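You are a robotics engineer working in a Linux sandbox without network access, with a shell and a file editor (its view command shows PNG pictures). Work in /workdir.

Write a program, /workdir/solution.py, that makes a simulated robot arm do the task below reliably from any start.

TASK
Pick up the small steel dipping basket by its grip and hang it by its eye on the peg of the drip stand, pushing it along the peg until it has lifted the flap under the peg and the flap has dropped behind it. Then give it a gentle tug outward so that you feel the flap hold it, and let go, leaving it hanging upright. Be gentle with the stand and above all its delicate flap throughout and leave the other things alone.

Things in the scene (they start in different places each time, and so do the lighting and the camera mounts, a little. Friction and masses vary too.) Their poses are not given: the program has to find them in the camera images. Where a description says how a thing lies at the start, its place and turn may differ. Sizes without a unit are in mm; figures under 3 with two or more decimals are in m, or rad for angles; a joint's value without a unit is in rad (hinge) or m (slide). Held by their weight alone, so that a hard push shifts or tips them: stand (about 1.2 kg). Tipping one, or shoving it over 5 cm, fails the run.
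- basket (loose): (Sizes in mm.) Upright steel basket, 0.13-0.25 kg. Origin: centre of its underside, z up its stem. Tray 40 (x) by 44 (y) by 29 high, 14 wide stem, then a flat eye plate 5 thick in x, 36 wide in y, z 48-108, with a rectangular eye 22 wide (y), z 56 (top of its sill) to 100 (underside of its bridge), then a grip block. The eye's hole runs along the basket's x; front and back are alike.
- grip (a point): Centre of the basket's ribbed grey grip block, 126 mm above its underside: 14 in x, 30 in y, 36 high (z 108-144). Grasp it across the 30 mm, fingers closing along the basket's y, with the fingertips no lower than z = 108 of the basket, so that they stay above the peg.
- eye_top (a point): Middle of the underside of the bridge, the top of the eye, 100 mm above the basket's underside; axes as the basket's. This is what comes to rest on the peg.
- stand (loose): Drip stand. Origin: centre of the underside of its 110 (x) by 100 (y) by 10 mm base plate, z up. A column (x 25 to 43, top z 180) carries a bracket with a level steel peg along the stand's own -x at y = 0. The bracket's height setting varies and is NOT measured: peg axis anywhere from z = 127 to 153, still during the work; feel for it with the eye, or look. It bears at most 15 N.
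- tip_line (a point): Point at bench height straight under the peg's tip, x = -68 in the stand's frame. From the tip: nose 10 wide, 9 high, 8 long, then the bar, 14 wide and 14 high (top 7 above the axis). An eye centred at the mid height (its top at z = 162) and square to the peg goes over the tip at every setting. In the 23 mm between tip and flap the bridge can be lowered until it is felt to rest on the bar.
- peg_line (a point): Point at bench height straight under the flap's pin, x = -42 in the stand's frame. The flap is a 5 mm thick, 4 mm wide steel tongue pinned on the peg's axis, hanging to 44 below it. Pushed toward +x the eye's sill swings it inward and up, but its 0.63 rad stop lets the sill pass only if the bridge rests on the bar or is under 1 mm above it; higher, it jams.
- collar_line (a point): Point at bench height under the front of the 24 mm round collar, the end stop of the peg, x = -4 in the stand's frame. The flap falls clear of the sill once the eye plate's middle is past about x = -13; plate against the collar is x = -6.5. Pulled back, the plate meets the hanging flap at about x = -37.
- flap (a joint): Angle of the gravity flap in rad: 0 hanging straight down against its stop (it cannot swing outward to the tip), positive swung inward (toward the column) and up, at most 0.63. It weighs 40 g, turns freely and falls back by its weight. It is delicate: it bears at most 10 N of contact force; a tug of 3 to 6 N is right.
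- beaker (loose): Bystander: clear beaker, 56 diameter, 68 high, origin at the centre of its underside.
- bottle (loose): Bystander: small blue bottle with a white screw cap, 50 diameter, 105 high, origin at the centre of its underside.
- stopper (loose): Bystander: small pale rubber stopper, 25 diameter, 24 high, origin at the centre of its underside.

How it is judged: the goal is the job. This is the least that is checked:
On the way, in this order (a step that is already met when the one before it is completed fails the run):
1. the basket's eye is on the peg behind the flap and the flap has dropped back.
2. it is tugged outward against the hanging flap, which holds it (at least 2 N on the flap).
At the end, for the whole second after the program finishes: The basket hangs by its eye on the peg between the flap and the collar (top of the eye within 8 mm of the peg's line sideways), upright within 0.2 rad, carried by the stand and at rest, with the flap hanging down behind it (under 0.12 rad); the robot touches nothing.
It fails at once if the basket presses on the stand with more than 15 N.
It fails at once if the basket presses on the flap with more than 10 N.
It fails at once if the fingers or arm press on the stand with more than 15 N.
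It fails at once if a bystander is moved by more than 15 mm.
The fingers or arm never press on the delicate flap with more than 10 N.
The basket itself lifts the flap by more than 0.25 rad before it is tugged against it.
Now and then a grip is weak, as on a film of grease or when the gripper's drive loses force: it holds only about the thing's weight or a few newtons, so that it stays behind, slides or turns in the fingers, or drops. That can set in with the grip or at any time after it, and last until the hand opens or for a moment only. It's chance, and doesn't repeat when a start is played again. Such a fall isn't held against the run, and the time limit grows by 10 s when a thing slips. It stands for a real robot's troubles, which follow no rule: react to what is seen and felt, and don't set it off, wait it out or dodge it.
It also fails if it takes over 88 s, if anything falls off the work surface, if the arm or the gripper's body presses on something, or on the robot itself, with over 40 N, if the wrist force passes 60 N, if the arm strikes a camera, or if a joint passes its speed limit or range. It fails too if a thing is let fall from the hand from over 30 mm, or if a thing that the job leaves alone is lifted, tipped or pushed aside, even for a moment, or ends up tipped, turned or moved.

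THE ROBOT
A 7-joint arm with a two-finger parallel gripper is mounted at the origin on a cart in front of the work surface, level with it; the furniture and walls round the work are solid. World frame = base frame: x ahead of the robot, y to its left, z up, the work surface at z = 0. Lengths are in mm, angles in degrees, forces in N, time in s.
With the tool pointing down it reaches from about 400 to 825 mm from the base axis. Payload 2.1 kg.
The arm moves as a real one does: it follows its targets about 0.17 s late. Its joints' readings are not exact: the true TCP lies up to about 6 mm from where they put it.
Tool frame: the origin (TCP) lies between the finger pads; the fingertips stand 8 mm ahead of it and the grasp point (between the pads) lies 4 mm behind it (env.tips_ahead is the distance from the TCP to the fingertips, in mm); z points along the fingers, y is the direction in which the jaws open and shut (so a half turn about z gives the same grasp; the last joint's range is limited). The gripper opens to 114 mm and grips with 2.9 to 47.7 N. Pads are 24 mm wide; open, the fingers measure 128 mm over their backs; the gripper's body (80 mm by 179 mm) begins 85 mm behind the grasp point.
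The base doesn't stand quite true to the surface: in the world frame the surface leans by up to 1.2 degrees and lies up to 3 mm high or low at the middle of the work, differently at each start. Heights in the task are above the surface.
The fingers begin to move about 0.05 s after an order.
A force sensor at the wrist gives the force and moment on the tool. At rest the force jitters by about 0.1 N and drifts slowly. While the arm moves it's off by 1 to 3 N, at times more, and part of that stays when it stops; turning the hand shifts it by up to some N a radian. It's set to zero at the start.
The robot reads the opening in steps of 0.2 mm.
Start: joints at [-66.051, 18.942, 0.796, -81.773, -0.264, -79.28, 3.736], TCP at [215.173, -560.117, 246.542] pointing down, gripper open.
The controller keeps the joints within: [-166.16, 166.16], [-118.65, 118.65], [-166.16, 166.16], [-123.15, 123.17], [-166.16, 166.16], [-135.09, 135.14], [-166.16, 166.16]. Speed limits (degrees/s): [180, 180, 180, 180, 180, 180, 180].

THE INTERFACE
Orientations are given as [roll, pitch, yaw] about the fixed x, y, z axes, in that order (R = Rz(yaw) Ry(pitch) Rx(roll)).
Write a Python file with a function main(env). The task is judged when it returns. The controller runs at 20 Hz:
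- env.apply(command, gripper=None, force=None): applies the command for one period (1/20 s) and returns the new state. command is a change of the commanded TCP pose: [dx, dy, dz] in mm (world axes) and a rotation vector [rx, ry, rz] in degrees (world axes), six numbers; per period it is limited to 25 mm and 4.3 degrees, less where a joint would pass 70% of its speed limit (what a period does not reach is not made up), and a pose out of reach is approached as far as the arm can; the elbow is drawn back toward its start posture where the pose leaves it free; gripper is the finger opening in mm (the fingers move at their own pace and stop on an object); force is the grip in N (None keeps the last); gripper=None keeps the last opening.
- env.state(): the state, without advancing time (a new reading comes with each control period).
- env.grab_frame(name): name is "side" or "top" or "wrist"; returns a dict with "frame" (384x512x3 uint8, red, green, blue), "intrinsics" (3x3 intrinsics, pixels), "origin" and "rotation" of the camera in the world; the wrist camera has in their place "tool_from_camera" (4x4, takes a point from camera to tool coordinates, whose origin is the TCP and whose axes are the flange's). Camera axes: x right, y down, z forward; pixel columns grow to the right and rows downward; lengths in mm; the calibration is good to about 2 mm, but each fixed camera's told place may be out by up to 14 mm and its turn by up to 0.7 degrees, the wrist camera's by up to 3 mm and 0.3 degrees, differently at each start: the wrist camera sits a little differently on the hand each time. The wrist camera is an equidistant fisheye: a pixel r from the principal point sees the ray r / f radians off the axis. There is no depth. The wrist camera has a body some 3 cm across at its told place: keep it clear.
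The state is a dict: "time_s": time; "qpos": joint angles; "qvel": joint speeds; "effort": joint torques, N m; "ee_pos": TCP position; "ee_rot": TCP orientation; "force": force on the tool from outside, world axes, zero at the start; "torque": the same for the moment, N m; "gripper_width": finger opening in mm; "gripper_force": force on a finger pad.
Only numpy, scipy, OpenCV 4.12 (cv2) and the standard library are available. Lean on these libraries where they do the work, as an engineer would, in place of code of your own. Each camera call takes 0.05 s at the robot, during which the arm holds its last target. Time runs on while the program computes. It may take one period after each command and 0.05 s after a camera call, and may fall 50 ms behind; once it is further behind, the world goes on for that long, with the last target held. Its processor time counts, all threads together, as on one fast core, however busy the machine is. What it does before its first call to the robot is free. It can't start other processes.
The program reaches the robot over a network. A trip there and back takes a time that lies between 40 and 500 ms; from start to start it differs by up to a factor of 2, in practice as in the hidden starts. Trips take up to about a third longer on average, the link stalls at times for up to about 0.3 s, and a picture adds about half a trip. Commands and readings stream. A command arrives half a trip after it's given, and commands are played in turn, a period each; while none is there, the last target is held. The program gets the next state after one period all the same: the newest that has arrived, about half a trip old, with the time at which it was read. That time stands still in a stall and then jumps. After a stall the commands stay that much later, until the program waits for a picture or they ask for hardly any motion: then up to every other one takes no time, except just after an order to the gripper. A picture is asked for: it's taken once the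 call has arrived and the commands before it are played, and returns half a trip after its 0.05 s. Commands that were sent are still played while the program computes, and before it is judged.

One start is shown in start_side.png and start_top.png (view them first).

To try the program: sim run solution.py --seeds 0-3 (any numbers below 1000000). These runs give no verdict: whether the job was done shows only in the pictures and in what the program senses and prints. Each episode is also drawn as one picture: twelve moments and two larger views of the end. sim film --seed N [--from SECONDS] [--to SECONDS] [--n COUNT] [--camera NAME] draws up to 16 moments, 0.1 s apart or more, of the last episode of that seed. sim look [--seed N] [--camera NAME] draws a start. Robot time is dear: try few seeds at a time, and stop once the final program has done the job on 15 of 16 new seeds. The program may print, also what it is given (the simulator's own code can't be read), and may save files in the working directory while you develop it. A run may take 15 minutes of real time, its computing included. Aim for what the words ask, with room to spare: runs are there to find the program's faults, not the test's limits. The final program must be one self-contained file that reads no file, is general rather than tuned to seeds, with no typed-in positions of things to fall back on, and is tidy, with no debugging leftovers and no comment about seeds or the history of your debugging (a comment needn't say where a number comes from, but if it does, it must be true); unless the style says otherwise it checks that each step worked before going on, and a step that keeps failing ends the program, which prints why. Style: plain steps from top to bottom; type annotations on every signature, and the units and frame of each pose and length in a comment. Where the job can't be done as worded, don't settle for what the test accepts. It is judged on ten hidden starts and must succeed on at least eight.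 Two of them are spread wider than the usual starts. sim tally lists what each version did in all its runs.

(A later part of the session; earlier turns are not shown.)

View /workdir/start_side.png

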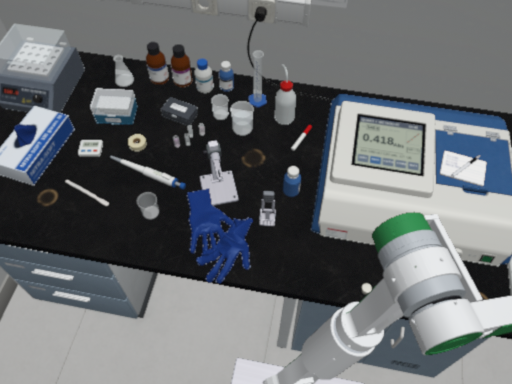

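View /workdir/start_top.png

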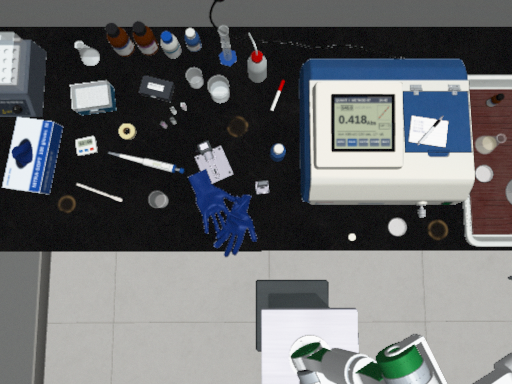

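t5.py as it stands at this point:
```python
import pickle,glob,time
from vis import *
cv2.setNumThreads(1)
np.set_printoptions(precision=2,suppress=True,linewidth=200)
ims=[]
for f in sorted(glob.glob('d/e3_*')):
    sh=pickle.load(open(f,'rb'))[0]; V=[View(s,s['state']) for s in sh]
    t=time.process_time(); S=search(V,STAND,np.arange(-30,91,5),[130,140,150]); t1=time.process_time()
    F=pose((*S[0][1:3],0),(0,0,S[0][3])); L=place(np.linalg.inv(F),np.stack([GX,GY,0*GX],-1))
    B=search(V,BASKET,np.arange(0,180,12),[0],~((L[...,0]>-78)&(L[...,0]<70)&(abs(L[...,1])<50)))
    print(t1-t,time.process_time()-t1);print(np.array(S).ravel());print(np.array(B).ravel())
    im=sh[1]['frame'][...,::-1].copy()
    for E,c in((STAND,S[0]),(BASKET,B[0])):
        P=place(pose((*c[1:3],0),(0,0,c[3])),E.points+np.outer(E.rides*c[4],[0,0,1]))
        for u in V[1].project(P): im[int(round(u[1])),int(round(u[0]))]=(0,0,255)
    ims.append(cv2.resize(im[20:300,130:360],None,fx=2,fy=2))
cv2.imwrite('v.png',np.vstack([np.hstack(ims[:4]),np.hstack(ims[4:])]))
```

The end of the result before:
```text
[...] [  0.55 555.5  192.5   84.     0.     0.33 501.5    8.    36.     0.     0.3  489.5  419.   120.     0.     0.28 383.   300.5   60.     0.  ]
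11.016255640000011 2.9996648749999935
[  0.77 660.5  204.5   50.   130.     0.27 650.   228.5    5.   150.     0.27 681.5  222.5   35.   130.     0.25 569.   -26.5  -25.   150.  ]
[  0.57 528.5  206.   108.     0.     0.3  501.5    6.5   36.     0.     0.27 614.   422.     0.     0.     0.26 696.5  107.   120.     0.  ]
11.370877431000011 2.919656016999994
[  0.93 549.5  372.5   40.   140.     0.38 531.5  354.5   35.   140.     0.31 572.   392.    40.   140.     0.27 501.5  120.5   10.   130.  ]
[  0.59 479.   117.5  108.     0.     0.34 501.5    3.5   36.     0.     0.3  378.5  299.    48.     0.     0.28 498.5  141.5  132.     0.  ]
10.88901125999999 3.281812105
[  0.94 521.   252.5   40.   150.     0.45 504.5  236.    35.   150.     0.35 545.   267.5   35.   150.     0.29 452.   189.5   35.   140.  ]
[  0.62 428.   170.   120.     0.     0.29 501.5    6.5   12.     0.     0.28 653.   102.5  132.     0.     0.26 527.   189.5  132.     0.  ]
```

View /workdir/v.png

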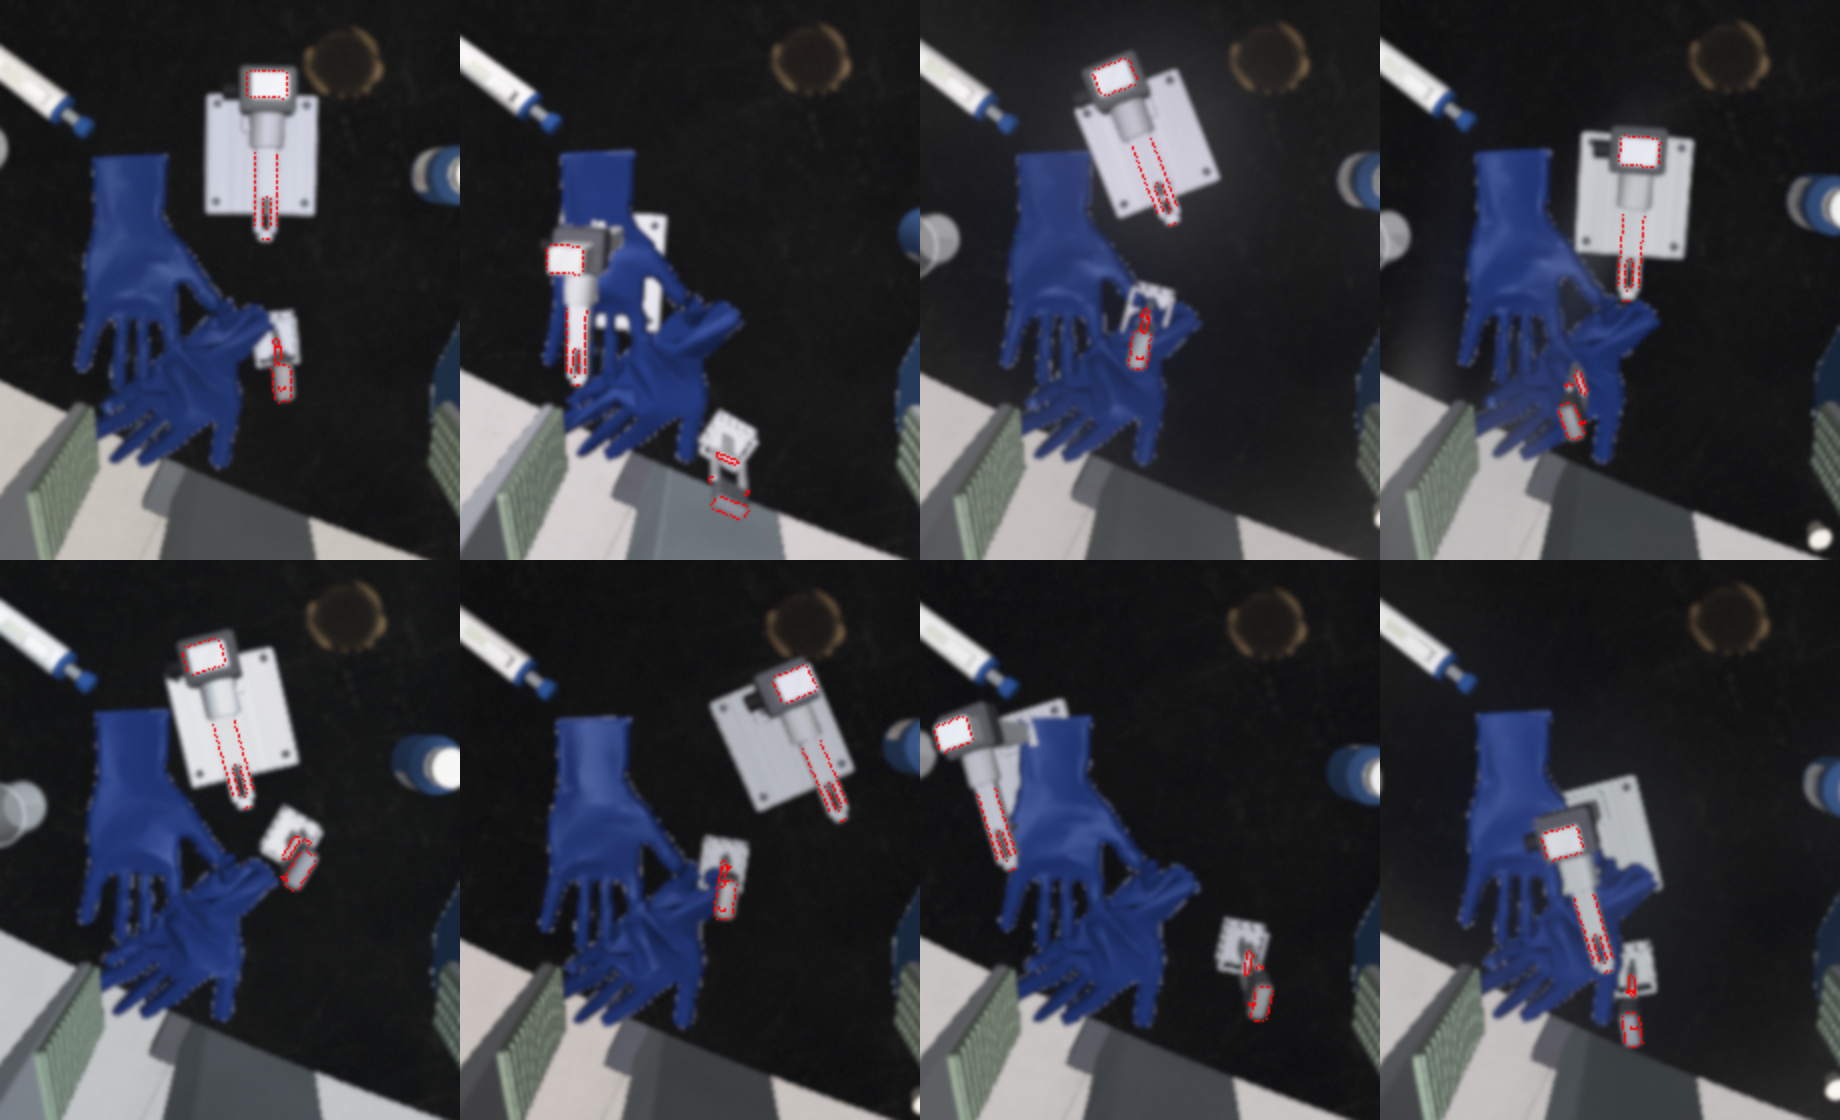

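```bash
cd /workdir; cat > vis.py <<'E'
from __future__ import annotations

from dataclasses import dataclass
from typing import Any, Callable

import cv2
import numpy as np
from scipy.ndimage import map_coordinates
from scipy.optimize import least_squares
from scipy.spatial.transform import Rotation

Array = np.ndarray
Line = tuple[float, float, float, float, float]
Box = tuple[tuple[float, float, float], tuple[float, float, float]]


# ---------------------------------------------------------------- geometry

def pose(xyz: Any = (0, 0, 0), rpy: Any = (0, 0, 0)) -> Array:
    """Pose from a position (mm) and roll, pitch, yaw (degrees), both in the parent frame."""
    matrix = np.eye(4)
    matrix[:3, :3] = Rotation.from_euler("xyz", rpy, degrees=True).as_matrix()
    matrix[:3, 3] = xyz
    return matrix


def place(frame: Array, points: Any) -> Array:
    """Points (mm) given in `frame`, expressed in that frame's parent."""
    return np.asarray(points) @ frame[:3, :3].T + frame[:3, 3]


def heading(frame: Array) -> float:
    """Direction of the frame's x axis about the parent's z, in degrees."""
    return float(np.degrees(np.arctan2(frame[1, 0], frame[0, 0])))


def hidden(frame: Array, box: Box, eye: Array, points: Array) -> Array:
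    """Which points a box (corners in mm in `frame`) hides from the eye (both mm, world)."""
    inverse = np.linalg.inv(frame)
    start = place(inverse, eye)
    rays = place(inverse, points) - start + 1e-9
    low, high = (box[0] - start) / rays, (box[1] - start) / rays
    enter, leave = np.minimum(low, high).max(-1), np.maximum(low, high).min(-1)
    return (enter < leave) & (enter < 1) & (leave > 0)


# ---------------------------------------------------------------- what the things look like

class Model:
    """Sample points on the level edges of a thing's bright upper faces (mm, the thing's frame).

    A line is (x0, y0, x1, y1, z), with the bright face on its left. The z of the `riding`
    lines counts from the peg's axis, whose height is called the rise.
    """

    def __init__(self, fixed: list[Line], riding: list[Line], solids: list[Box]) -> None:
        rows = []
        for index, (x0, y0, x1, y1, z) in enumerate(fixed + riding):
            length = np.hypot(x1 - x0, y1 - y0)
            dx, dy, count = (x1 - x0) / length, (y1 - y0) / length, max(1, round(length / 2))
            rows += [(x0 + s * dx, y0 + s * dy, z, -dy, dx, 0, index >= len(fixed), index)
                     for s in (np.arange(count) + 0.5) * length / count]
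        table = np.array(rows)
        self.base, self.brighter, self.rides = table[:, :3], table[:, 3:6], table[:, 6]
        self.ids = table[:, 7]
        self.solids = solids

    def points(self, rise: float) -> Array:
        """The sample points (mm, the thing's frame) with the peg's axis at `rise` mm."""
        return self.base + np.outer(self.rides, (0, 0, rise))


def face(x0: float, x1: float, y0: float, y1: float, z: float, trim: float) -> list[Line]:
    """The sides of a bright level rectangle, less `trim` at the corners (mm, the thing's frame)."""
    return [(x0 + trim, y0, x1 - trim, y0, z), (x1, y0 + trim, x1, y1 - trim, z),
            (x1 - trim, y1, x0 + trim, y1, z), (x0, y1 - trim, x0, y0 + trim, z)]


def reverse(lines: list[Line]) -> list[Line]:
    """The same lines with the bright side swapped."""
    return [(x1, y1, x0, y0, z) for x0, y0, x1, y1, z in lines]


STAND = Model(
    fixed=face(25, 43, -12, 12, 180, 1.5),                                # top of the column
    riding=[(-58, -7, -8, -7, 7), (-8, 7, -58, 7, 7), (-68, 3, -68, -3, 4)]  # bar and nose
    + reverse(face(-60, -38, -2.7, 2.7, 7, 1.5)),                         # slot in the bar
    solids=[])
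BASKET = Model(
    fixed=face(-6.5, 6.5, -14.5, 14.5, 143, 2)                            # top of the grip
    + face(-2.5, 2.5, -11, 11, 56, 1)                                     # top of the sill
    + face(-2.5, 2.5, 15, 18, 108, 0.5)[1:] + face(-2.5, 2.5, -18, -15, 108, 0.5)[:2]
    + face(-2.5, 2.5, -18, -15, 108, 0.5)[3:],                            # shoulders of the plate
    riding=[],
    solids=[((-7, -15, 108.5), (7, 15, 140)), ((-2.5, 11.5, 57), (2.5, 18, 107)),
            ((-2.5, -18, 57), (2.5, -11.5, 107))])


# ---------------------------------------------------------------- seeing

class View:
    """A wrist picture with the tool's and the camera's pose (mm, world)."""

    def __init__(self, picture: dict, state: dict) -> None:
        # In red the steel is bright, while the bench and the blue gloves are both dark.
        self.red = picture["frame"][..., 0].astype(np.float32)
        self.intrinsics = np.asarray(picture["intrinsics"])
        self.tool = pose(state["ee_pos"], state["ee_rot"])
        self.camera = self.tool @ picture["tool_from_camera"]
        self.opening = state["gripper_width"]

    def project(self, points: Array) -> Array:
        """Fisheye pixels (column, row) of points (mm, world)."""
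        rays = (points - self.camera[:3, 3]) @ self.camera[:3, :3]
        off_axis = np.hypot(rays[..., 0], rays[..., 1]) + 1e-9
        scale = np.arctan2(off_axis, rays[..., 2]) / off_axis
        focal, centre = np.diag(self.intrinsics)[:2], self.intrinsics[:2, 2]
        return rays[..., :2] * scale[..., None] * focal + centre

    def shows(self, points: Array) -> Array:
        """Which points (mm, world) are in the picture, clear of the gripper's body and fingers."""
        column, row = np.moveaxis(self.project(points), -1, 0)
        seen = (column > 5) & (column < 506) & (row > 5) & (row < 305)
        inner, outer = self.opening / 2 - 1, self.opening / 2 + 12  # mm, tool y
        for low, high in ((inner, outer), (-outer, -inner)):
            seen &= ~hidden(self.tool, ((-14, low, -90), (14, high, 10)), self.camera[:3, 3], points)
        return seen


CELL = 2.0  # mm, grid of the search
GRID_X, GRID_Y = np.meshgrid(np.arange(300, 812, CELL), np.arange(-60, 580, CELL), indexing="ij")


def slope_map(views: list[View], z: float) -> Array:
    """Mean direction of brightening over the views, on the grid laid at height z (mm, world)."""
    size = GRID_X.shape[::-1]
    coarse = np.dstack([cv2.resize(grid, None, fx=0.25, fy=0.25, interpolation=cv2.INTER_AREA)
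                        for grid in (GRID_X, GRID_Y, np.full_like(GRID_X, z))])
    total, count = np.zeros((2, *GRID_X.shape), np.float32), np.zeros(GRID_X.shape, np.float32)
    for view in views:
        pixels = cv2.resize(view.project(coarse).astype(np.float32), size)
        flat = cv2.GaussianBlur(cv2.remap(view.red, pixels, None, cv2.INTER_LINEAR), (0, 0), 0.6)
        slope = np.array(np.gradient(flat, CELL))
        seen = cv2.resize(view.shows(coarse).astype(np.float32), size)
        total += slope * seen / np.sqrt(slope[0] ** 2 + slope[1] ** 2 + 36)
        count += seen
    return total / np.maximum(count, 2)


def search(views: list[View], model: Model, yaws: Any, rises: Any,
           allowed: Any = True) -> tuple[Array, float, float]:
    """Best upright pose (mm, world) on the allowed grid cells, its rise (mm) and its score."""
    pad, (rows, columns) = 40, GRID_X.shape
    levels = {z for rise in rises for z in model.points(rise)[:, 2]}
    maps = {z: np.pad(slope_map(views, z), ((0, 0), (pad, pad), (pad, pad))) for z in levels}
    best = (np.eye(4), 0.0, -1.0)
    for yaw in yaws:
        turn = pose(rpy=(0, 0, yaw))
        cells = np.round(place(turn, model.base)[:, :2] / CELL).astype(int) + pad
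        directions = [tuple(d) for d in place(turn, model.brighter)[:, :2].round(3).tolist()]
        for rise in rises:
            score, slopes = np.zeros(GRID_X.shape, np.float32), {}
            for (i, j), (dx, dy), z in zip(cells, directions, model.points(rise)[:, 2]):
                if (dx, dy, z) not in slopes:
                    slopes[dx, dy, z] = cv2.addWeighted(maps[z][0], dx, maps[z][1], dy, 0)
                cv2.add(score, slopes[dx, dy, z][i:i + rows, j:j + columns], score)
            peak = np.unravel_index(np.argmax(score * allowed), score.shape)
            if score[peak] / len(cells) > best[2]:
                found = pose((GRID_X[peak], GRID_Y[peak], 0), (0, 0, yaw))
                best = (found, rise, score[peak] / len(cells))
    return best


def find_edges(view: View, model: Model, frame: Array, rise: float,
               reach: float) -> tuple[Array, Array, Array, int]:
    """Seek the model's edges within `reach` pixels of where `frame` (mm, world) puts them.

    Returns the indices of the points found, their pixels, the edges' normals in the picture,
    and the number of points that should have been in sight.
    """
    points = place(frame, model.points(rise))
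    seen = view.shows(points)
    for solid in model.solids:
        seen &= ~hidden(frame, solid, view.camera[:3, 3], points)
    pixels = view.project(points)
    along = view.project(points + np.cross(model.brighter, (0, 0, 1)) @ frame[:3, :3].T) - pixels
    normals = along[:, ::-1] * (1, -1) / np.linalg.norm(along, axis=1, keepdims=True)
    offsets = np.arange(-reach - 0.75, reach + 0.76, 0.25)
    samples = pixels[:, None] + offsets[:, None] * normals[:, None]
    profile = map_coordinates(view.red, samples.T[::-1], order=1, mode="nearest").T
    slope, offsets = (profile[:, 6:] - profile[:, :-6]) / 1.5, offsets[3:-3]
    peak = np.argmax(slope * np.exp(-0.5 * (offsets / reach) ** 2), axis=1)
    near = np.abs(offsets - offsets[peak, None]) <= 1
    weights = np.maximum(slope, 0) ** 3 * near + 1e-9
    shift = (weights * offsets).sum(1) / weights.sum(1)
    found = np.flatnonzero(seen & (slope[np.arange(len(peak)), peak] > 7))
    return found, (pixels + shift[:, None] * normals)[found], normals[found], int(seen.sum())


def fit(views: list[View], model: Model, guess: Array, rise: float,
        spread: Any, reaches: Any = (5, 3, 2, 2)) -> tuple[Array, float, float]:
    """Fit the model's edges to the views: pose (mm, world), rise (mm), share of edges matched.

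    `spread` says how far the guess may be out: x, y, z (mm) and roll, pitch, yaw (degrees)
    in the thing's frame at the height of the grip, then the rise (mm).
    """
    pivot = pose((0, 0, 126))

    def frame_of(change: Array) -> Array:
        return guess @ pivot @ pose(change[:3], change[3:6]) @ np.linalg.inv(pivot)

    def misses(change: Array) -> Array:
        points = place(frame_of(change), model.points(rise + change[6]))
        return np.concatenate([((view.project(points[found]) - pixels) * normals).sum(1)
                               for view, (found, pixels, normals, _) in zip(views, edges)])

    def costs(scaled: Array) -> Array:
        return np.r_[np.arcsinh(misses(scaled * spread) / 0.4) * 0.7, scaled]

    scaled = np.zeros(7)
    for reach in reaches:
        change = scaled * spread
        edges = [find_edges(view, model, frame_of(change), rise + change[6], reach) for view in views]
        scaled = least_squares(costs, scaled, method="lm", ftol=1e-3).x
    change = scaled * spread
    fit.last = (edges, misses(change))
    matched = np.sum(np.abs(misses(change)) < 1) / max(20, sum(edge[3] for edge in edges))
    return frame_of(change), rise + change[6], float(matched)
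E
cat > t5.py <<'E'
import pickle,glob,time
from vis import *
cv2.setNumThreads(1)
np.set_printoptions(precision=2,suppress=True,linewidth=200)
def pp(F): return np.r_[F[:3,3],Rotation.from_matrix(F[:3,:3]).as_euler('xyz',degrees=True)]
def per_edge(M):
    edges,m=fit.last; ids=np.concatenate([M.ids[e[0]] for e in edges])
    return np.array([np.median(m[ids==k]) if (ids==k).any() else 9 for k in np.unique(M.ids)])
def draw(v,s,items,k=4):
    im=cv2.resize(s['frame'][...,::-1],None,fx=k,fy=k,interpolation=cv2.INTER_CUBIC)
    for M,F,r in items:
        for u in v.project(place(F,M.points(r))): cv2.circle(im,tuple(((u+.5)*k).astype(int)),1,(0,0,255),-1)
    return im
if __name__=='__main__':
  for f in sorted(glob.glob('d/e3_*')):
    sh=pickle.load(open(f,'rb'))[0]; V=[View(s,s['state']) for s in sh]
    t=time.process_time(); S,r,q=search(V,STAND,np.arange(-30,91,5),[130,140,150]); t1=time.process_time()
    L=place(np.linalg.inv(S),np.stack([GRID_X,GRID_Y,0*GRID_X],-1))
    B,_,qb=search(V,BASKET,np.arange(0,180,12),[0],~((L[...,0]>-78)&(L[...,0]<70)&(abs(L[...,1])<50)));t2=time.process_time()
    S2,r2,q2=fit(V,STAND,S,r,(4,4,4,.3,.3,4,8));t3=time.process_time();e1=per_edge(STAND)
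    B2,_,qb2=fit(V,BASKET,B,0,(4,4,3,.3,.3,15,1))
    print(np.diff([t,t1,t2,t3]));print(' ',pp(S),r,q,pp(S2),r2,q2,e1);print(' ',pp(B),qb,pp(B2),qb2,per_edge(BASKET))
  for n,S,ys,B,yb in ((0,(597,215),20,(442,228),8),(1,(535,350),39,(488,178),-70)):
    sh=pickle.load(open(f'd/e1_{n}.pkl','rb'))[0][2:]; V=[View(s,s['state']) for s in sh]
    S,r,q=search(V[1:],STAND,np.arange(-30,91,5),[130,140,150]);B,_,qb=search(V[7:],BASKET,np.arange(0,180,12),[0])
    S,r,q=fit(V[2:7],STAND,S,r,(4,4,4,.3,.3,4,8));print(pp(S),r,q)
    for v in V[1:7]:
        S2,r2,q=fit([v],STAND,S,r,(4,4,4,.3,.3,4,8));print('  ',pp(S2),round(r2+S2[2,3],1),round(q,2),per_edge(STAND))
    B,r,q=fit(V[7:],BASKET,B,0,(4,4,4,.3,.3,15,8));print(pp(B),r,q)
    for v in V[7:]:
        S2,r2,q=fit([v],BASKET,B,0,(4,4,4,.3,.3,4,8));print('  ',pp(S2),round(q,2),per_edge(BASKET))
E
export OMP_NUM_THREADS=1 OPENBLAS_NUM_THREADS=1; python3 t5.py
```

```text
[0.73 0.17 0.07]
  [656. 264.   0.   0.   0.  25.] 140 0.6780035 [655.31 262.85  -0.4   -0.03   0.14  23.51] 142.82699048878231 0.8013468013468014 [ 0.02  0.04 -0.01  0.09 -0.02 -0.07  0.03  0.21  0.2   0.16 -0.81]
  [504. 180.   0.   0.   0. 120.] 0.45447642 [506.64 180.01   4.85   0.06   0.14 120.54] 0.835820895522388 [ 0.08 -0.02 -0.01 -0.05  9.    0.38  0.06  0.78  9.    9.    9.   -0.09 -0.01 -0.37]
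[0.77 0.2  0.06]
  [508. 316.   0.   0.   0.  20.] 130 0.6860302 [503.99 316.79  -9.94   0.07   0.24  20.75] 129.6949273517956 0.9369369369369369 [ 0.05 -0.01  0.04  0.17  0.4   0.45  0.92  0.23  0.94  0.05  0.35]
  [402. 142.   0.   0.   0. 168.] 0.6127613 [398.67 141.13  -7.31   0.32   0.11 174.26] 0.9588235294117647 [ 0.22 -0.31  0.01 -0.24 -0.63  0.28  1.01  0.19  9.    0.79  9.    0.23  0.43  0.04]
[0.57 0.15 0.04]
  [646. 298.   0.   0.   0.  45.] 140 0.68165576 [645.63 298.29  -3.76  -0.16   0.16  46.35] 145.1444382225049 0.7542087542087542 [-0.    0.13  0.1  -0.03  0.03  0.03  0.35 -0.1   0.25  0.15 -0.66]
  [506. 234.   0.   0.   0.  96.] 0.72434014 [505.5  232.55  -2.43  -0.13   0.31 100.5 ] 0.9591836734693877 [-0.22 -0.06  0.03 -0.25  0.97  0.46 -0.1   0.24  9.    9.    9.    0.16  0.24 -0.01]
[0.63 0.12 0.03]
  [612. 254.   0.   0.   0.  20.] 140 0.72598386 [611.67 253.41   2.83  -0.18  -0.29  20.45] 136.35170043465817 0.7710843373493976 [ 0.14 -0.1   0.14 -0.01  0.28  0.1  -0.31  0.39 -0.41  0.01  0.15]
  [446. 230.   0.   0.   0. 132.] 0.7873846 [445.39 229.38  -0.53  -0.2    0.17 130.87] 0.967948717948718 [-0.45 -0.04 -0.02 -0.05  0.96  0.45 -0.06  0.47  9.    0.11  9.    0.33  0.54  0.41]
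[0.67 0.14 0.04]
  [632. 288.   0.   0.   0.  40.] 150 0.59322774 [634.35 287.04  -2.02  -0.13  -0.13  37.78] 149.64984896854645 0.7239057239057239 [-0.04 -0.05  0.03 -0.02  0.29  0.06 -0.03  0.16 -0.14  0.29  0.24]
  [556. 192.   0.   0.   0.  84.] 0.508243 [556.93 191.62   4.52  -0.2    0.38  83.49] 0.8231292517006803 [ 0.06 -0.02  0.35 -0.02  0.38  0.02 -0.51  0.26  0.3   0.81 -0.72  0.27 -0.17  1.7 ]
[0.94 0.13 0.04]
  [660. 204.   0.   0.   0.  50.] 130 0.72630686 [662.05 202.59  -1.67  -0.32   0.03  48.76] 128.87388170704168 0.8422818791946308 [ 0.22  0.08  0.35  0.01  0.27 -0.01  0.2   0.35 -0.16  0.01  0.33]
  [528. 206.   0.   0.   0. 108.] 0.58079463 [529.71 205.42   1.98   0.01  -0.17 107.74] 0.8394160583941606 [ 0.06  0.    0.01  0.    9.    0.56  0.1   1.09 -0.62  0.43  0.35  0.1   0.59  0.03]
[0.89 0.15 0.04]
  [550. 374.   0.   0.   0.  40.] 140 0.8902607 [549.98 373.64  -0.58   0.21  -0.1   39.87] 140.99664403639446 0.978978978978979 [0.23 0.23 0.18 0.18 0.25 0.35 0.07 0.16 0.27 0.28 0.25]
  [480. 118.   0.   0.   0. 108.] 0.5825789 [478.95 118.72  -2.23   0.21  -0.26 102.31] 0.9230769230769231 [-0.02 -0.05 -0.19  0.03  9.    0.21  0.58 -0.07  9.    9.    9.    0.24  0.34 -0.07]
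[0.6  0.13 0.05]
  [522. 254.   0.   0.   0.  40.] 150 0.90827566 [521.51 252.18  -0.37   0.01   0.03  39.48] 151.46359163555985 0.993993993993994 [ 0.08 -0.03  0.11 -0.12  0.34  0.35  0.12  0.31  0.28  0.07  0.37]
  [428. 170.   0.   0.   0. 132.] 0.6250598 [428.37 168.98   0.11   0.08   0.87 123.69] 0.9236111111111112 [-0.09  0.05 -0.13 -0.08  9.   -0.12  0.34  0.36  9.    9.    9.    0.01 -0.49  1.79]
[592.93 207.46   1.34  -0.21   0.52  19.29] 148.02673520025533 0.7400793650793651
   [592.22 208.12   4.28  -0.3    0.37  19.02] 154.6 0.99 [ 0.31  0.17  0.24  0.33  0.12  0.07 -0.25  0.19 -0.06  0.07  0.62]
   [593.01 208.77   4.55  -0.36   0.36  19.59] 151.6 0.92 [ 0.04  0.06  0.19  0.13  0.32  0.46 -0.08  0.3  -0.09  0.08  1.2 ]
   [592.73 207.62   2.2   -0.38   0.55  19.31] 151.4 0.8 [-0.03  9.    0.17 -0.03 -0.17 -0.39  0.09  0.21  0.25 -0.01  0.39]
   [592.66 207.71   3.24  -0.36   0.38  19.11] 152.2 1.0 [ 0.15  0.04  0.18  0.1   0.13  0.05 -0.1   0.1  -0.14 -0.14  0.68]
   [593.37 207.07   0.79  -0.14   0.51  19.99] 153.9 0.89 [ 0.05 -0.06  0.06 -0.02 -0.1  -0.05  0.02 -0.08  0.25 -0.02  0.32]
   [594.14 206.58  -0.85  -0.2    0.52  19.62] 138.4 0.67 [ 9.    9.    9.    9.   -0.9  -0.1   0.01 -0.52 -1.85 -0.69  9.  ]
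[435.91 225.04   4.3    0.31   0.03   9.86] 0.0 0.9882352941176471
   [437.07 225.55   8.07   0.39  -0.27  10.02] 0.98 [ 0.03 -0.02 -0.13  0.05  0.12  0.07  0.56  9.   -0.6   0.11 -0.05  9.    9.    9.  ]
   [436.39 225.22   6.59   0.33   0.28   9.18] 0.98 [ 0.03  0.03  0.01 -0.02  0.34  0.33  0.79  0.48 -0.69  0.06 -0.03  0.04  9.    9.  ]
   [435.67 225.35   5.18   0.36   0.25  10.17] 1.0 [ 0.17  0.02  0.15 -0.    0.18  0.12  0.51  0.25 -0.38 -0.15 -0.36 -0.1   9.    9.  ]
[548.93 350.18  -2.58   0.14   1.    39.23] 148.57158345385835 0.7043650793650794
   [548.43 349.51   0.85   0.09   1.03  39.32] 151.9 0.89 [-0.05  0.07  0.03 -0.01  0.17  0.5  -0.05  0.18  0.01  0.03  0.03]
   [548.18 348.57  -1.23   0.19   1.03  38.78] 150.1 1.0 [ 0.01 -0.15 -0.05 -0.11  0.13  0.22 -0.01 -0.15  0.06  0.14  0.95]
   [547.86 350.46  -0.44   0.2    1.04  39.09] 150.0 0.88 [-0.06  9.   -0.24  0.02  0.15  0.06  0.01 -0.11  0.04 -0.04  0.09]
   [547.28 350.86  -0.53   0.18   1.17  39.28] 148.9 1.0 [-0.08 -0.2  -0.13 -0.21  0.05  0.05  0.34 -0.09  0.09 -0.12  0.27]
   [550.04 350.29  -2.2    0.1    1.    39.56] 153.3 1.0 [-0.05 -0.    0.05 -0.    0.2   0.17 -0.16  0.06  0.33  0.03  0.62]
   [547.42 350.92  -1.65   0.14   1.01  39.46] 150.6 0.84 [ 9.    9.    9.    9.    0.    0.01 -0.04 -0.06 -0.15 -0.04 -0.57]
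[502.66 166.98   1.88   0.66  -0.55 108.08] 0.0 0.6533333333333333
   [501.02 170.04  12.9    0.54  -0.56 108.85] 0.5 [ 0.37  0.27  1.22  1.46  9.    9.    9.    9.    9.   -0.71  9.    0.02  9.    9.  ]
   [502.62 165.49   3.12   0.78  -0.57 108.22] 0.92 [ 0.12 -0.01 -0.03 -0.01  0.15  9.    0.35  0.11  1.49  0.17 -0.5  -0.08  9.    9.  ]
   [502.12 168.05   2.11   0.84  -0.99 108.28] 1.0 [ 0.03 -0.03 -0.07  0.06  0.03  0.86  0.33  0.63  9.    0.03 -0.12 -0.02  9.    9.  ]
```

```bash
cd /workdir; cat > harness.py <<'E'


_main = main
def main(env):
    import pickle, time, traceback, builtins
    log, shots = [], []
    class Wrap:
        tips_ahead = env.tips_ahead
        cmd = np.zeros(3)
        def apply(s, c, gripper=None, force=None):
            st = env.apply(c, gripper, force); s.cmd = s.cmd + np.array(c[:3]); log.append((s.cmd, st)); return st
        def state(s): return env.state()
        def grab_frame(s, n):
            f = env.grab_frame(n); shots.append(dict(f, state=env.state(), name=n)); return f
    try:
        _main(Wrap())
    except Exception:
        print(traceback.format_exc())
    name = 'd/r_%.2f.pkl' % (time.time() % 1e5)
    pickle.dump((shots, log), open('/workdir/' + name, 'wb')); print(name)
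E
cat > e4.py <<'E'
np.set_printoptions(precision=2,suppress=True,linewidth=200)
def pp(F): return np.r_[F[:3,3],Rotation.from_matrix(F[:3,:3]).as_euler('xyz',degrees=True)]
def down(xyz,yaw): return pose(xyz,(180,0,yaw))
def polar(r,az,z): return (r*np.cos(np.radians(az)),r*np.sin(np.radians(az)),z)
class Arm:
    def __init__(s,env):
        s.env=env; s.state=env.state(); s.target=s.tool(); s.history=[]
    def tool(s): return pose(s.state['ee_pos'],s.state['ee_rot'])
    def step(s,t,g=None,f=None):
        s.state=s.env.apply(np.r_[t[:3,3]-s.target[:3,3],Rotation.from_matrix(t[:3,:3]@s.target[:3,:3].T).as_rotvec(degrees=True)],g,f); s.target=t.copy(); s.history.append(s.state)
    def hold(s,t,g=None,f=None):
        for _ in range(round(t*20)): s.step(s.target,g,f)
    def glide(s,goal,T):
        a=s.target.copy(); rv=Rotation.from_matrix(goal[:3,:3]@a[:3,:3].T).as_rotvec()
        for u in np.linspace(0,1,round(T*20)+1)[1:]:
            u=u**3*(10-15*u+6*u*u); t=pose(a[:3,3]+u*(goal[:3,3]-a[:3,3])); t[:3,:3]=Rotation.from_rotvec(u*rv).as_matrix()@a[:3,:3]; s.step(t)
    def look(s):
        s.hold(.4)
        for _ in range(30):
            if np.ptp([h['ee_pos'] for h in s.history[-5:]],axis=0).max()<.4: break
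            s.hold(.05)
        p=s.env.grab_frame('wrist'); return View(p,s.env.state())
def main(env):
    cv2.setNumThreads(1)
    a=Arm(env); p0=a.target[:3,3].copy(); r0=np.hypot(*p0[:2]);az0=np.degrees(np.arctan2(p0[1],p0[0])); y0=heading(a.target)
    for s in np.linspace(0,1,61)[1:]:
        s=s**3*(10-15*s+6*s*s)
        a.step(down(polar(r0+s*(490-r0),az0+s*(16-az0),p0[2]+min(1,3*s)*(380-p0[2])),y0+s*(20-y0)))
    V=[a.look()]; a.target=a.tool()
    a.glide(down(polar(600,22,380),25),1.2); V.append(a.look())
    a.glide(down(polar(560,33,380),25),1.2); V.append(a.look())
    S,r,q=search(V,STAND,np.arange(-30,91,5),[130,140,150])
    L=place(np.linalg.inv(S),np.stack([GRID_X,GRID_Y,0*GRID_X],-1))
    B,_,qb=search(V,BASKET,np.arange(-66,114,12),[0],~((L[...,0]>-78)&(L[...,0]<70)&(abs(L[...,1])<50)))
    S,r,q2=fit(V,STAND,S,r,(4,4,4,.3,.3,4,8));B,_,qb2=fit(V,BASKET,B,0,(4,4,3,.3,.3,15,1))
    print(a.state['time_s'],pp(S),r,q,q2,pp(B),qb,qb2)
    a.hold(.05,60,40)
    a.glide(down(place(B,(0,0,180)),heading(B)),2.2); v=a.look()
    B,_,q=fit([v],BASKET,B,0,(4,4,4,.5,.5,8,1));print(a.state['time_s'],pp(B),q)
    a.glide(down(place(B,(0,0,123)),heading(B)),1.2); v=a.look()
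    B,_,q=fit([v],BASKET,B,0,(4,4,4,.5,.5,8,1));print(a.state['time_s'],pp(B),q)
    a.hold(1.,0,40)
    def inhand(H):
        v=a.look(); F,_,q=fit([v],BASKET,v.tool@H,0,(3,3,3,.3,3,.5,1)); H=np.linalg.inv(v.tool)@F
        print(a.state['time_s'],'hand',pp(H@pose((0,0,100),(180,0,0))),q,a.state['force'],a.state['gripper_width'],a.state['gripper_force']); return H,v
    H,v=inhand(np.linalg.inv(a.tool())@B)
    a.glide(pose((0,0,30))@a.target,1); H,v=inhand(H)
    def at(x,z): return down(place(S,(x,0,r+7+z))-down((0,0,0),heading(S))[:3,:3]@place(H,(0,0,100)),heading(S))
    a.glide(at(-90,10),2.5); H,v=inhand(H)
    S,r,q=fit([v],STAND,S,r,(4,4,3,.5,.5,2,3));print(pp(S),r,q)
    a.glide(at(-82,10),.6); H,v=inhand(H)
    S,r,q=fit([v],STAND,S,r,(4,4,3,.5,.5,2,3));print(pp(S),r,q)
    a.glide(at(-54,10),1.5); H,v=inhand(H)
    a.glide(at(-54,5),.5); a.hold(.7)
    Ri=np.linalg.inv(S)
    f0=np.mean([h['force'] for h in a.history[-6:]],0);m0=np.mean([h['torque'] for h in a.history[-6:]],0)
    def rep(x,z):
        print(round(a.state['time_s'],2),round(x,2),round(z,2),place(Ri@a.tool()@H,(0,0,100))-(0,0,r+7),Ri[:3,:3]@(a.state['force']-f0),Ri[:3,:3]@(a.state['torque']-m0)*10)
        return Ri[:3,:3]@(a.state['force']-f0)
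    z=5
    for i in range(150):
        z-=.075; a.step(at(-54,z))
        if rep(-54,z)[2]>2: break
    for i in range(30): a.hold(.05); rep(-54,z)
    for i in range(20): z+=.025; a.step(at(-54,z)); rep(-54,z)
    for i in range(15): a.hold(.05); rep(-54,z)
    a.hold(.5,60);a.look()
E
cat vis.py e4.py harness.py > run_tmp.py; sim run run_tmp.py --seeds 1 | awk 'NR<16 || NR%2==0'
```

```text
seed 1: ran (38.2 s, 0.31 s of it while the program computed)
  peaks (forces smoothed over 0.04 s; joint_speed as a share of its limit): {'wrist_N': 5.94, 'joint_speed': 0.46}
  printed:
    8.9 [549.63 354.66   1.48   0.21   0.02  39.39] 150.45598511264132 0.91560686 1.0 [501.54 165.84   6.27   0.16   0.09 109.43] 0.38947657 0.7913669064748201
    12.925 [503.53 161.17   3.79   0.67   0.69 108.83] 0.9206349206349206
    14.9833 [502.34 161.83   2.08   0.97   0.11 109.16] 1.0
    16.7083 hand [-0.86 -1.02 25.46  0.97 -0.01 -0.22] 1.0 [-6.69  9.37 -0.39] 29.784000000000002 39.910592436790466
    18.5333 hand [-0.82 -1.06 25.44  0.95 -0.05 -0.13] 1.0 [-6.91  9.3  -2.09] 29.784000000000002 39.90686774253845
    21.8917 hand [-0.67 -1.03 25.46  0.95  0.06 -0.13] 1.0 [-0.49  9.1  -2.39] 29.784000000000002 39.90611672401428
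    [549.34 354.27  -2.62   0.48   0.45  39.28] 154.7448779200633 0.918918918918919
    23.3667 hand [-0.93 -1.02 25.88  0.94  0.01 -0.07] 1.0 [-0.35  9.13 -2.21] 29.784000000000002 39.906249046325684
    [548.61 355.5   -3.53   0.88   0.37  39.42] 154.70804159071014 0.8018018018018018
    25.575 hand [-0.81 -1.07 25.62  0.94 -0.02 -0.04] 0.7083333333333334 [-0.45  9.3  -2.28] 29.784000000000002 39.90644037723541
    27.15 -54 4.92 [-53.81  -0.03   5.15] [-0.21 -0.17 -0.17] [ 0.05  0.04 -0.01]
    27.2 -54 4.85 [-53.83  -0.04   5.11] [-0.02 -0.12 -0.11] [-0.06 -0.04 -0.02]
    27.25 -54 4.77 [-53.84  -0.02   5.08] [-0.11  0.01 -0.03] [-0.03 -0.06  0.06]
    27.35 -54 4.62 [-53.86  -0.03   5.01] [-0.17 -0.12  0.16] [ 0.05  0.02 -0.  ]
    27.45 -54 4.47 [-53.85  -0.03   4.92] [ 0.2  -0.07 -0.6 ] [ 0.   -0.02 -0.04]
    27.55 -54 4.32 [-53.87  -0.03   4.79] [-0.07 -0.2  -0.19] [-0.04  0.   -0.02]
    27.65 -54 4.17 [-53.87  -0.01   4.66] [-0.1  -0.15 -0.58] [-0.03 -0.02  0.  ]
    27.74 -54 4.02 [-53.88  -0.04   4.53] [-0.19 -0.08  0.07] [ 0.05 -0.12  0.04]
    27.85 -54 3.87 [-53.88  -0.02   4.38] [ 0.01  0.21 -0.21] [ 0.04 -0.02 -0.04]
    27.95 -54 3.72 [-53.86  -0.02   4.25] [-0.17 -0.02 -0.41] [0.   0.04 0.04]
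    28.04 -54 3.57 [-53.87  -0.02   4.12] [ 0.09 -0.03 -0.25] [-0.05 -0.02 -0.01]
    28.15 -54 3.42 [-53.87  -0.03   3.99] [ 0.41  0.03 -0.12] [-0.07  0.04 -0.03]
    28.25 -54 3.27 [-53.86  -0.02   3.85] [-0.17 -0.11 -0.3 ] [-0.1   0.07 -0.01]
    28.35 -54 3.12 [-53.87  -0.03   3.72] [ 0.14 -0.16 -0.23] [-0.04  0.05 -0.01]
    28.45 -54 2.97 [-53.86  -0.03   3.59] [ 0.04 -0.09 -0.14] [ 0.02 -0.05  0.03]
    28.55 -54 2.82 [-53.87  -0.04   3.46] [-0.26 -0.25 -0.29] [ 0.01 -0.03  0.01]
    28.65 -54 2.67 [-53.87  -0.02   3.34] [-0.31 -0.1  -0.15] [ 0.   -0.08 -0.1 ]
    28.75 -54 2.52 [-53.85  -0.02   3.23] [ 0.08 -0.23 -0.08] [-0.02 -0.06 -0.05]
    28.85 -54 2.37 [-53.86  -0.02   3.1 ] [ 0.02 -0.19 -0.4 ] [-0.03  0.01  0.01]
    28.95 -54 2.22 [-53.85  -0.03   2.98] [ 0.12 -0.   -0.2 ] [ 0.05  0.04 -0.07]
    29.05 -54 2.07 [-53.84  -0.02   2.86] [ 0.18 -0.22 -0.43] [ 0.    0.01 -0.08]
    29.15 -54 1.92 [-53.85  -0.03   2.74] [ 0.23 -0.1  -0.42] [-0.03 -0.06  0.03]
    29.25 -54 1.77 [-53.85  -0.02   2.62] [ 0.06 -0.02 -0.22] [0.   0.03 0.01]
    29.35 -54 1.62 [-53.84  -0.02   2.5 ] [-0.1  -0.19 -0.47] [ 0.05 -0.06 -0.04]
    29.45 -54 1.47 [-53.84  -0.02   2.39] [ 0.16 -0.06 -0.25] [-0.01  0.02 -0.02]
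    29.55 -54 1.32 [-53.85  -0.03   2.28] [ 0.13  0.07 -0.13] [-0.04  0.04  0.01]
    29.65 -54 1.17 [-53.84  -0.04   2.17] [ 0.04 -0.02 -0.37] [-0.05  0.   -0.06]
    29.75 -54 1.02 [-53.84  -0.02   2.05] [ 0.15 -0.17 -0.06] [-0.    0.07  0.01]
    29.85 -54 0.87 [-53.83  -0.02   1.94] [ 0.18 -0.18 -0.23] [-0.01 -0.03  0.01]
    29.95 -54 0.72 [-53.82  -0.03   1.67] [ 0.37 -0.17 -0.49] [-0.04  0.   -0.05]
    30.05 -54 0.57 [-53.85  -0.02   1.38] [-0.15 -0.03 -0.01] [-0.08  0.01 -0.  ]
    30.15 -54 0.42 [-53.85  -0.02   1.18] [-0.18  0.06  0.09] [0.03 0.01 0.06]
    30.25 -54 0.27 [-53.86  -0.02   0.98] [-0.03  0.13 -0.04] [ 0.03 -0.05  0.01]
    30.35 -54 0.12 [-53.87  -0.02   0.81] [ 0.09 -0.21 -0.12] [-0.01 -0.02  0.03]
    30.45 -54 -0.03 [-53.86  -0.02   0.67] [ 0.17 -0.05 -0.37] [-0.09 -0.01  0.03]
    30.55 -54 -0.18 [-53.86  -0.02   0.52] [ 0.15  0.09 -0.07] [-0.07 -0.04  0.06]
    30.65 -54 -0.33 [-53.85  -0.04   0.38] [0.26 0.01 0.19] [-0.05  0.03  0.03]
    30.74 -54 -0.48 [-53.86  -0.03   0.24] [-0.07  0.19 -0.19] [-0.02  0.    0.  ]
    30.85 -54 -0.63 [-53.85  -0.03   0.07] [-0.19  0.02 -0.14] [-0.04 -0.01  0.06]
    30.95 -54 -0.78 [-53.86  -0.03  -0.09] [ 0.06 -0.09 -0.36] [-0.02 -0.03  0.04]
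    31.05 -54 -0.93 [-53.86  -0.02  -0.23] [ 0.03  0.16 -0.42] [-0.05  0.04  0.01]
    31.15 -54 -1.08 [-53.86  -0.03  -0.38] [ 0.14  0.18 -0.31] [ 0.01 -0.03  0.02]
    31.25 -54 -1.23 [-53.85  -0.03  -0.51] [ 0.3   0.06 -0.18] [-0.03 -0.07 -0.05]
    31.35 -54 -1.38 [-53.85  -0.02  -0.68] [0.06 0.01 0.06] [-0.04  0.01  0.05]
    31.45 -54 -1.53 [-53.86  -0.02  -0.83] [-0.3   0.08 -0.05] [ 0.02 -0.03 -0.01]
    31.55 -54 -1.68 [-53.86  -0.02  -0.98] [-0.   -0.14 -0.05] [ 0.   -0.01  0.05]
    31.65 -54 -1.83 [-53.86  -0.03  -1.14] [-0.1   0.15  0.  ] [-0.07 -0.05 -0.  ]
    31.75 -54 -1.98 [-53.86  -0.03  -1.28] [-0.14 -0.12 -0.17] [-0.06  0.05  0.07]
    31.85 -54 -2.13 [-53.85  -0.03  -1.42] [-0.03  0.21 -0.13] [-0.01 -0.02  0.02]
    31.95 -54 -2.28 [-53.85  -0.03  -1.57] [-0.17  0.13 -0.15] [ 0.03 -0.08  0.02]
    32.05 -54 -2.43 [-53.82  -0.04  -1.61] [-0.23  0.05  0.27] [ 0.1   0.19 -0.06]
    32.15 -54 -2.58 [-53.77  -0.05  -1.63] [-0.32  0.09  0.75] [ 0.15  0.35 -0.08]
    32.24 -54 -2.73 [-53.74  -0.07  -1.65] [-0.49 -0.02  1.33] [0.29 0.54 0.01]
    32.35 -54 -2.88 [-53.69  -0.08  -1.67] [-0.46  0.22  2.04] [0.22 0.77 0.06]
    32.45 -54 -2.88 [-53.67  -0.08  -1.69] [-0.64  0.29  2.47] [ 0.29  1.06 -0.01]
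    32.55 -54 -2.88 [-53.66  -0.09  -1.71] [-0.93  0.41  3.57] [0.53 1.56 0.01]
    32.65 -54 -2.88 [-53.56  -0.13  -1.74] [-0.84  0.16  4.09] [0.4  1.62 0.01]
    32.75 -54 -2.88 [-53.52  -0.14  -1.77] [-1.27  0.36  5.26] [0.55 1.9  0.02]
    32.85 -54 -2.88 [-53.5   -0.14  -1.79] [-1.32  0.38  5.94] [0.76 2.33 0.06]
    32.95 -54 -2.88 [-53.51  -0.15  -1.83] [-1.38  0.7   7.07] [ 0.85  2.45 -0.01]
    33.05 -54 -2.88 [-53.51  -0.15  -1.86] [-1.28  0.36  7.65] [ 0.89  2.58 -0.  ]
    33.15 -54 -2.88 [-53.5   -0.15  -1.84] [-1.39  0.46  7.77] [ 0.85  2.56 -0.03]
    33.25 -54 -2.88 [-53.51  -0.15  -1.85] [-1.42  0.49  7.59] [ 0.88  2.68 -0.07]
    33.35 -54 -2.88 [-53.51  -0.16  -1.84] [-1.43  0.57  7.46] [ 0.87  2.73 -0.04]
    33.44 -54 -2.88 [-53.52  -0.16  -1.86] [-1.22  0.58  7.45] [ 0.86  2.68 -0.05]
    33.55 -54 -2.88 [-53.52  -0.15  -1.85] [-1.12  0.64  7.73] [0.85 2.7  0.02]
    33.65 -54 -2.88 [-53.51  -0.16  -1.85] [-1.44  0.67  7.77] [0.87 2.7  0.03]
    33.75 -54 -2.88 [-53.5   -0.16  -1.83] [-1.47  0.65  7.47] [0.84 2.71 0.  ]
    33.85 -54 -2.88 [-53.51  -0.16  -1.85] [-1.25  0.16  7.64] [0.88 2.77 0.  ]
    33.95 -54 -2.83 [-53.51  -0.17  -1.84] [-1.55  0.42  7.84] [0.85 2.79 0.07]
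    34.05 -54 -2.78 [-53.5   -0.15  -1.85] [-1.57  0.36  7.75] [ 0.8   2.83 -0.03]
    34.15 -54 -2.73 [-53.52  -0.15  -1.86] [-1.42  0.53  7.59] [0.79 2.87 0.07]
    34.25 -54 -2.68 [-53.49  -0.15  -1.85] [-1.56  0.54  7.76] [0.94 2.78 0.09]
    34.34 -54 -2.63 [-53.51  -0.15  -1.86] [-1.65  0.65  7.76] [ 0.85  2.87 -0.01]
    34.45 -54 -2.58 [-53.5   -0.15  -1.86] [-1.45  0.62  7.77] [0.95 2.91 0.01]
    34.55 -54 -2.53 [-53.5   -0.17  -1.84] [-1.55  0.62  7.78] [0.95 2.9  0.  ]
    34.65 -54 -2.48 [-53.5   -0.16  -1.84] [-1.59  0.44  8.15] [ 0.92  2.99 -0.01]
    34.75 -54 -2.43 [-53.5   -0.16  -1.85] [-1.48  0.58  7.87] [ 0.97  2.94 -0.06]
    34.85 -54 -2.38 [-53.49  -0.16  -1.85] [-1.54  0.52  7.89] [ 0.97  2.96 -0.02]
    34.94 -54 -2.38 [-53.5   -0.15  -1.85] [-1.64  0.5   7.82] [ 0.97  3.   -0.05]
    35.05 -54 -2.38 [-53.49  -0.16  -1.85] [-1.75  0.58  7.76] [0.87 2.99 0.01]
    35.15 -54 -2.38 [-53.49  -0.14  -1.85] [-1.39  0.35  7.87] [ 0.95  2.99 -0.05]
    35.25 -54 -2.38 [-53.51  -0.16  -1.86] [-1.7   0.6   8.02] [0.96 3.07 0.01]
    35.35 -54 -2.38 [-53.49  -0.15  -1.85] [-1.44  0.4   7.78] [0.9  3.1  0.02]
    35.45 -54 -2.38 [-53.5   -0.16  -1.86] [-1.57  0.63  7.95] [ 0.93  3.01 -0.02]
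    35.55 -54 -2.38 [-53.5   -0.15  -1.86] [-1.81  0.6   7.94] [ 0.9   3.04 -0.09]
    d/r_17980.72.pkl
1 run
```

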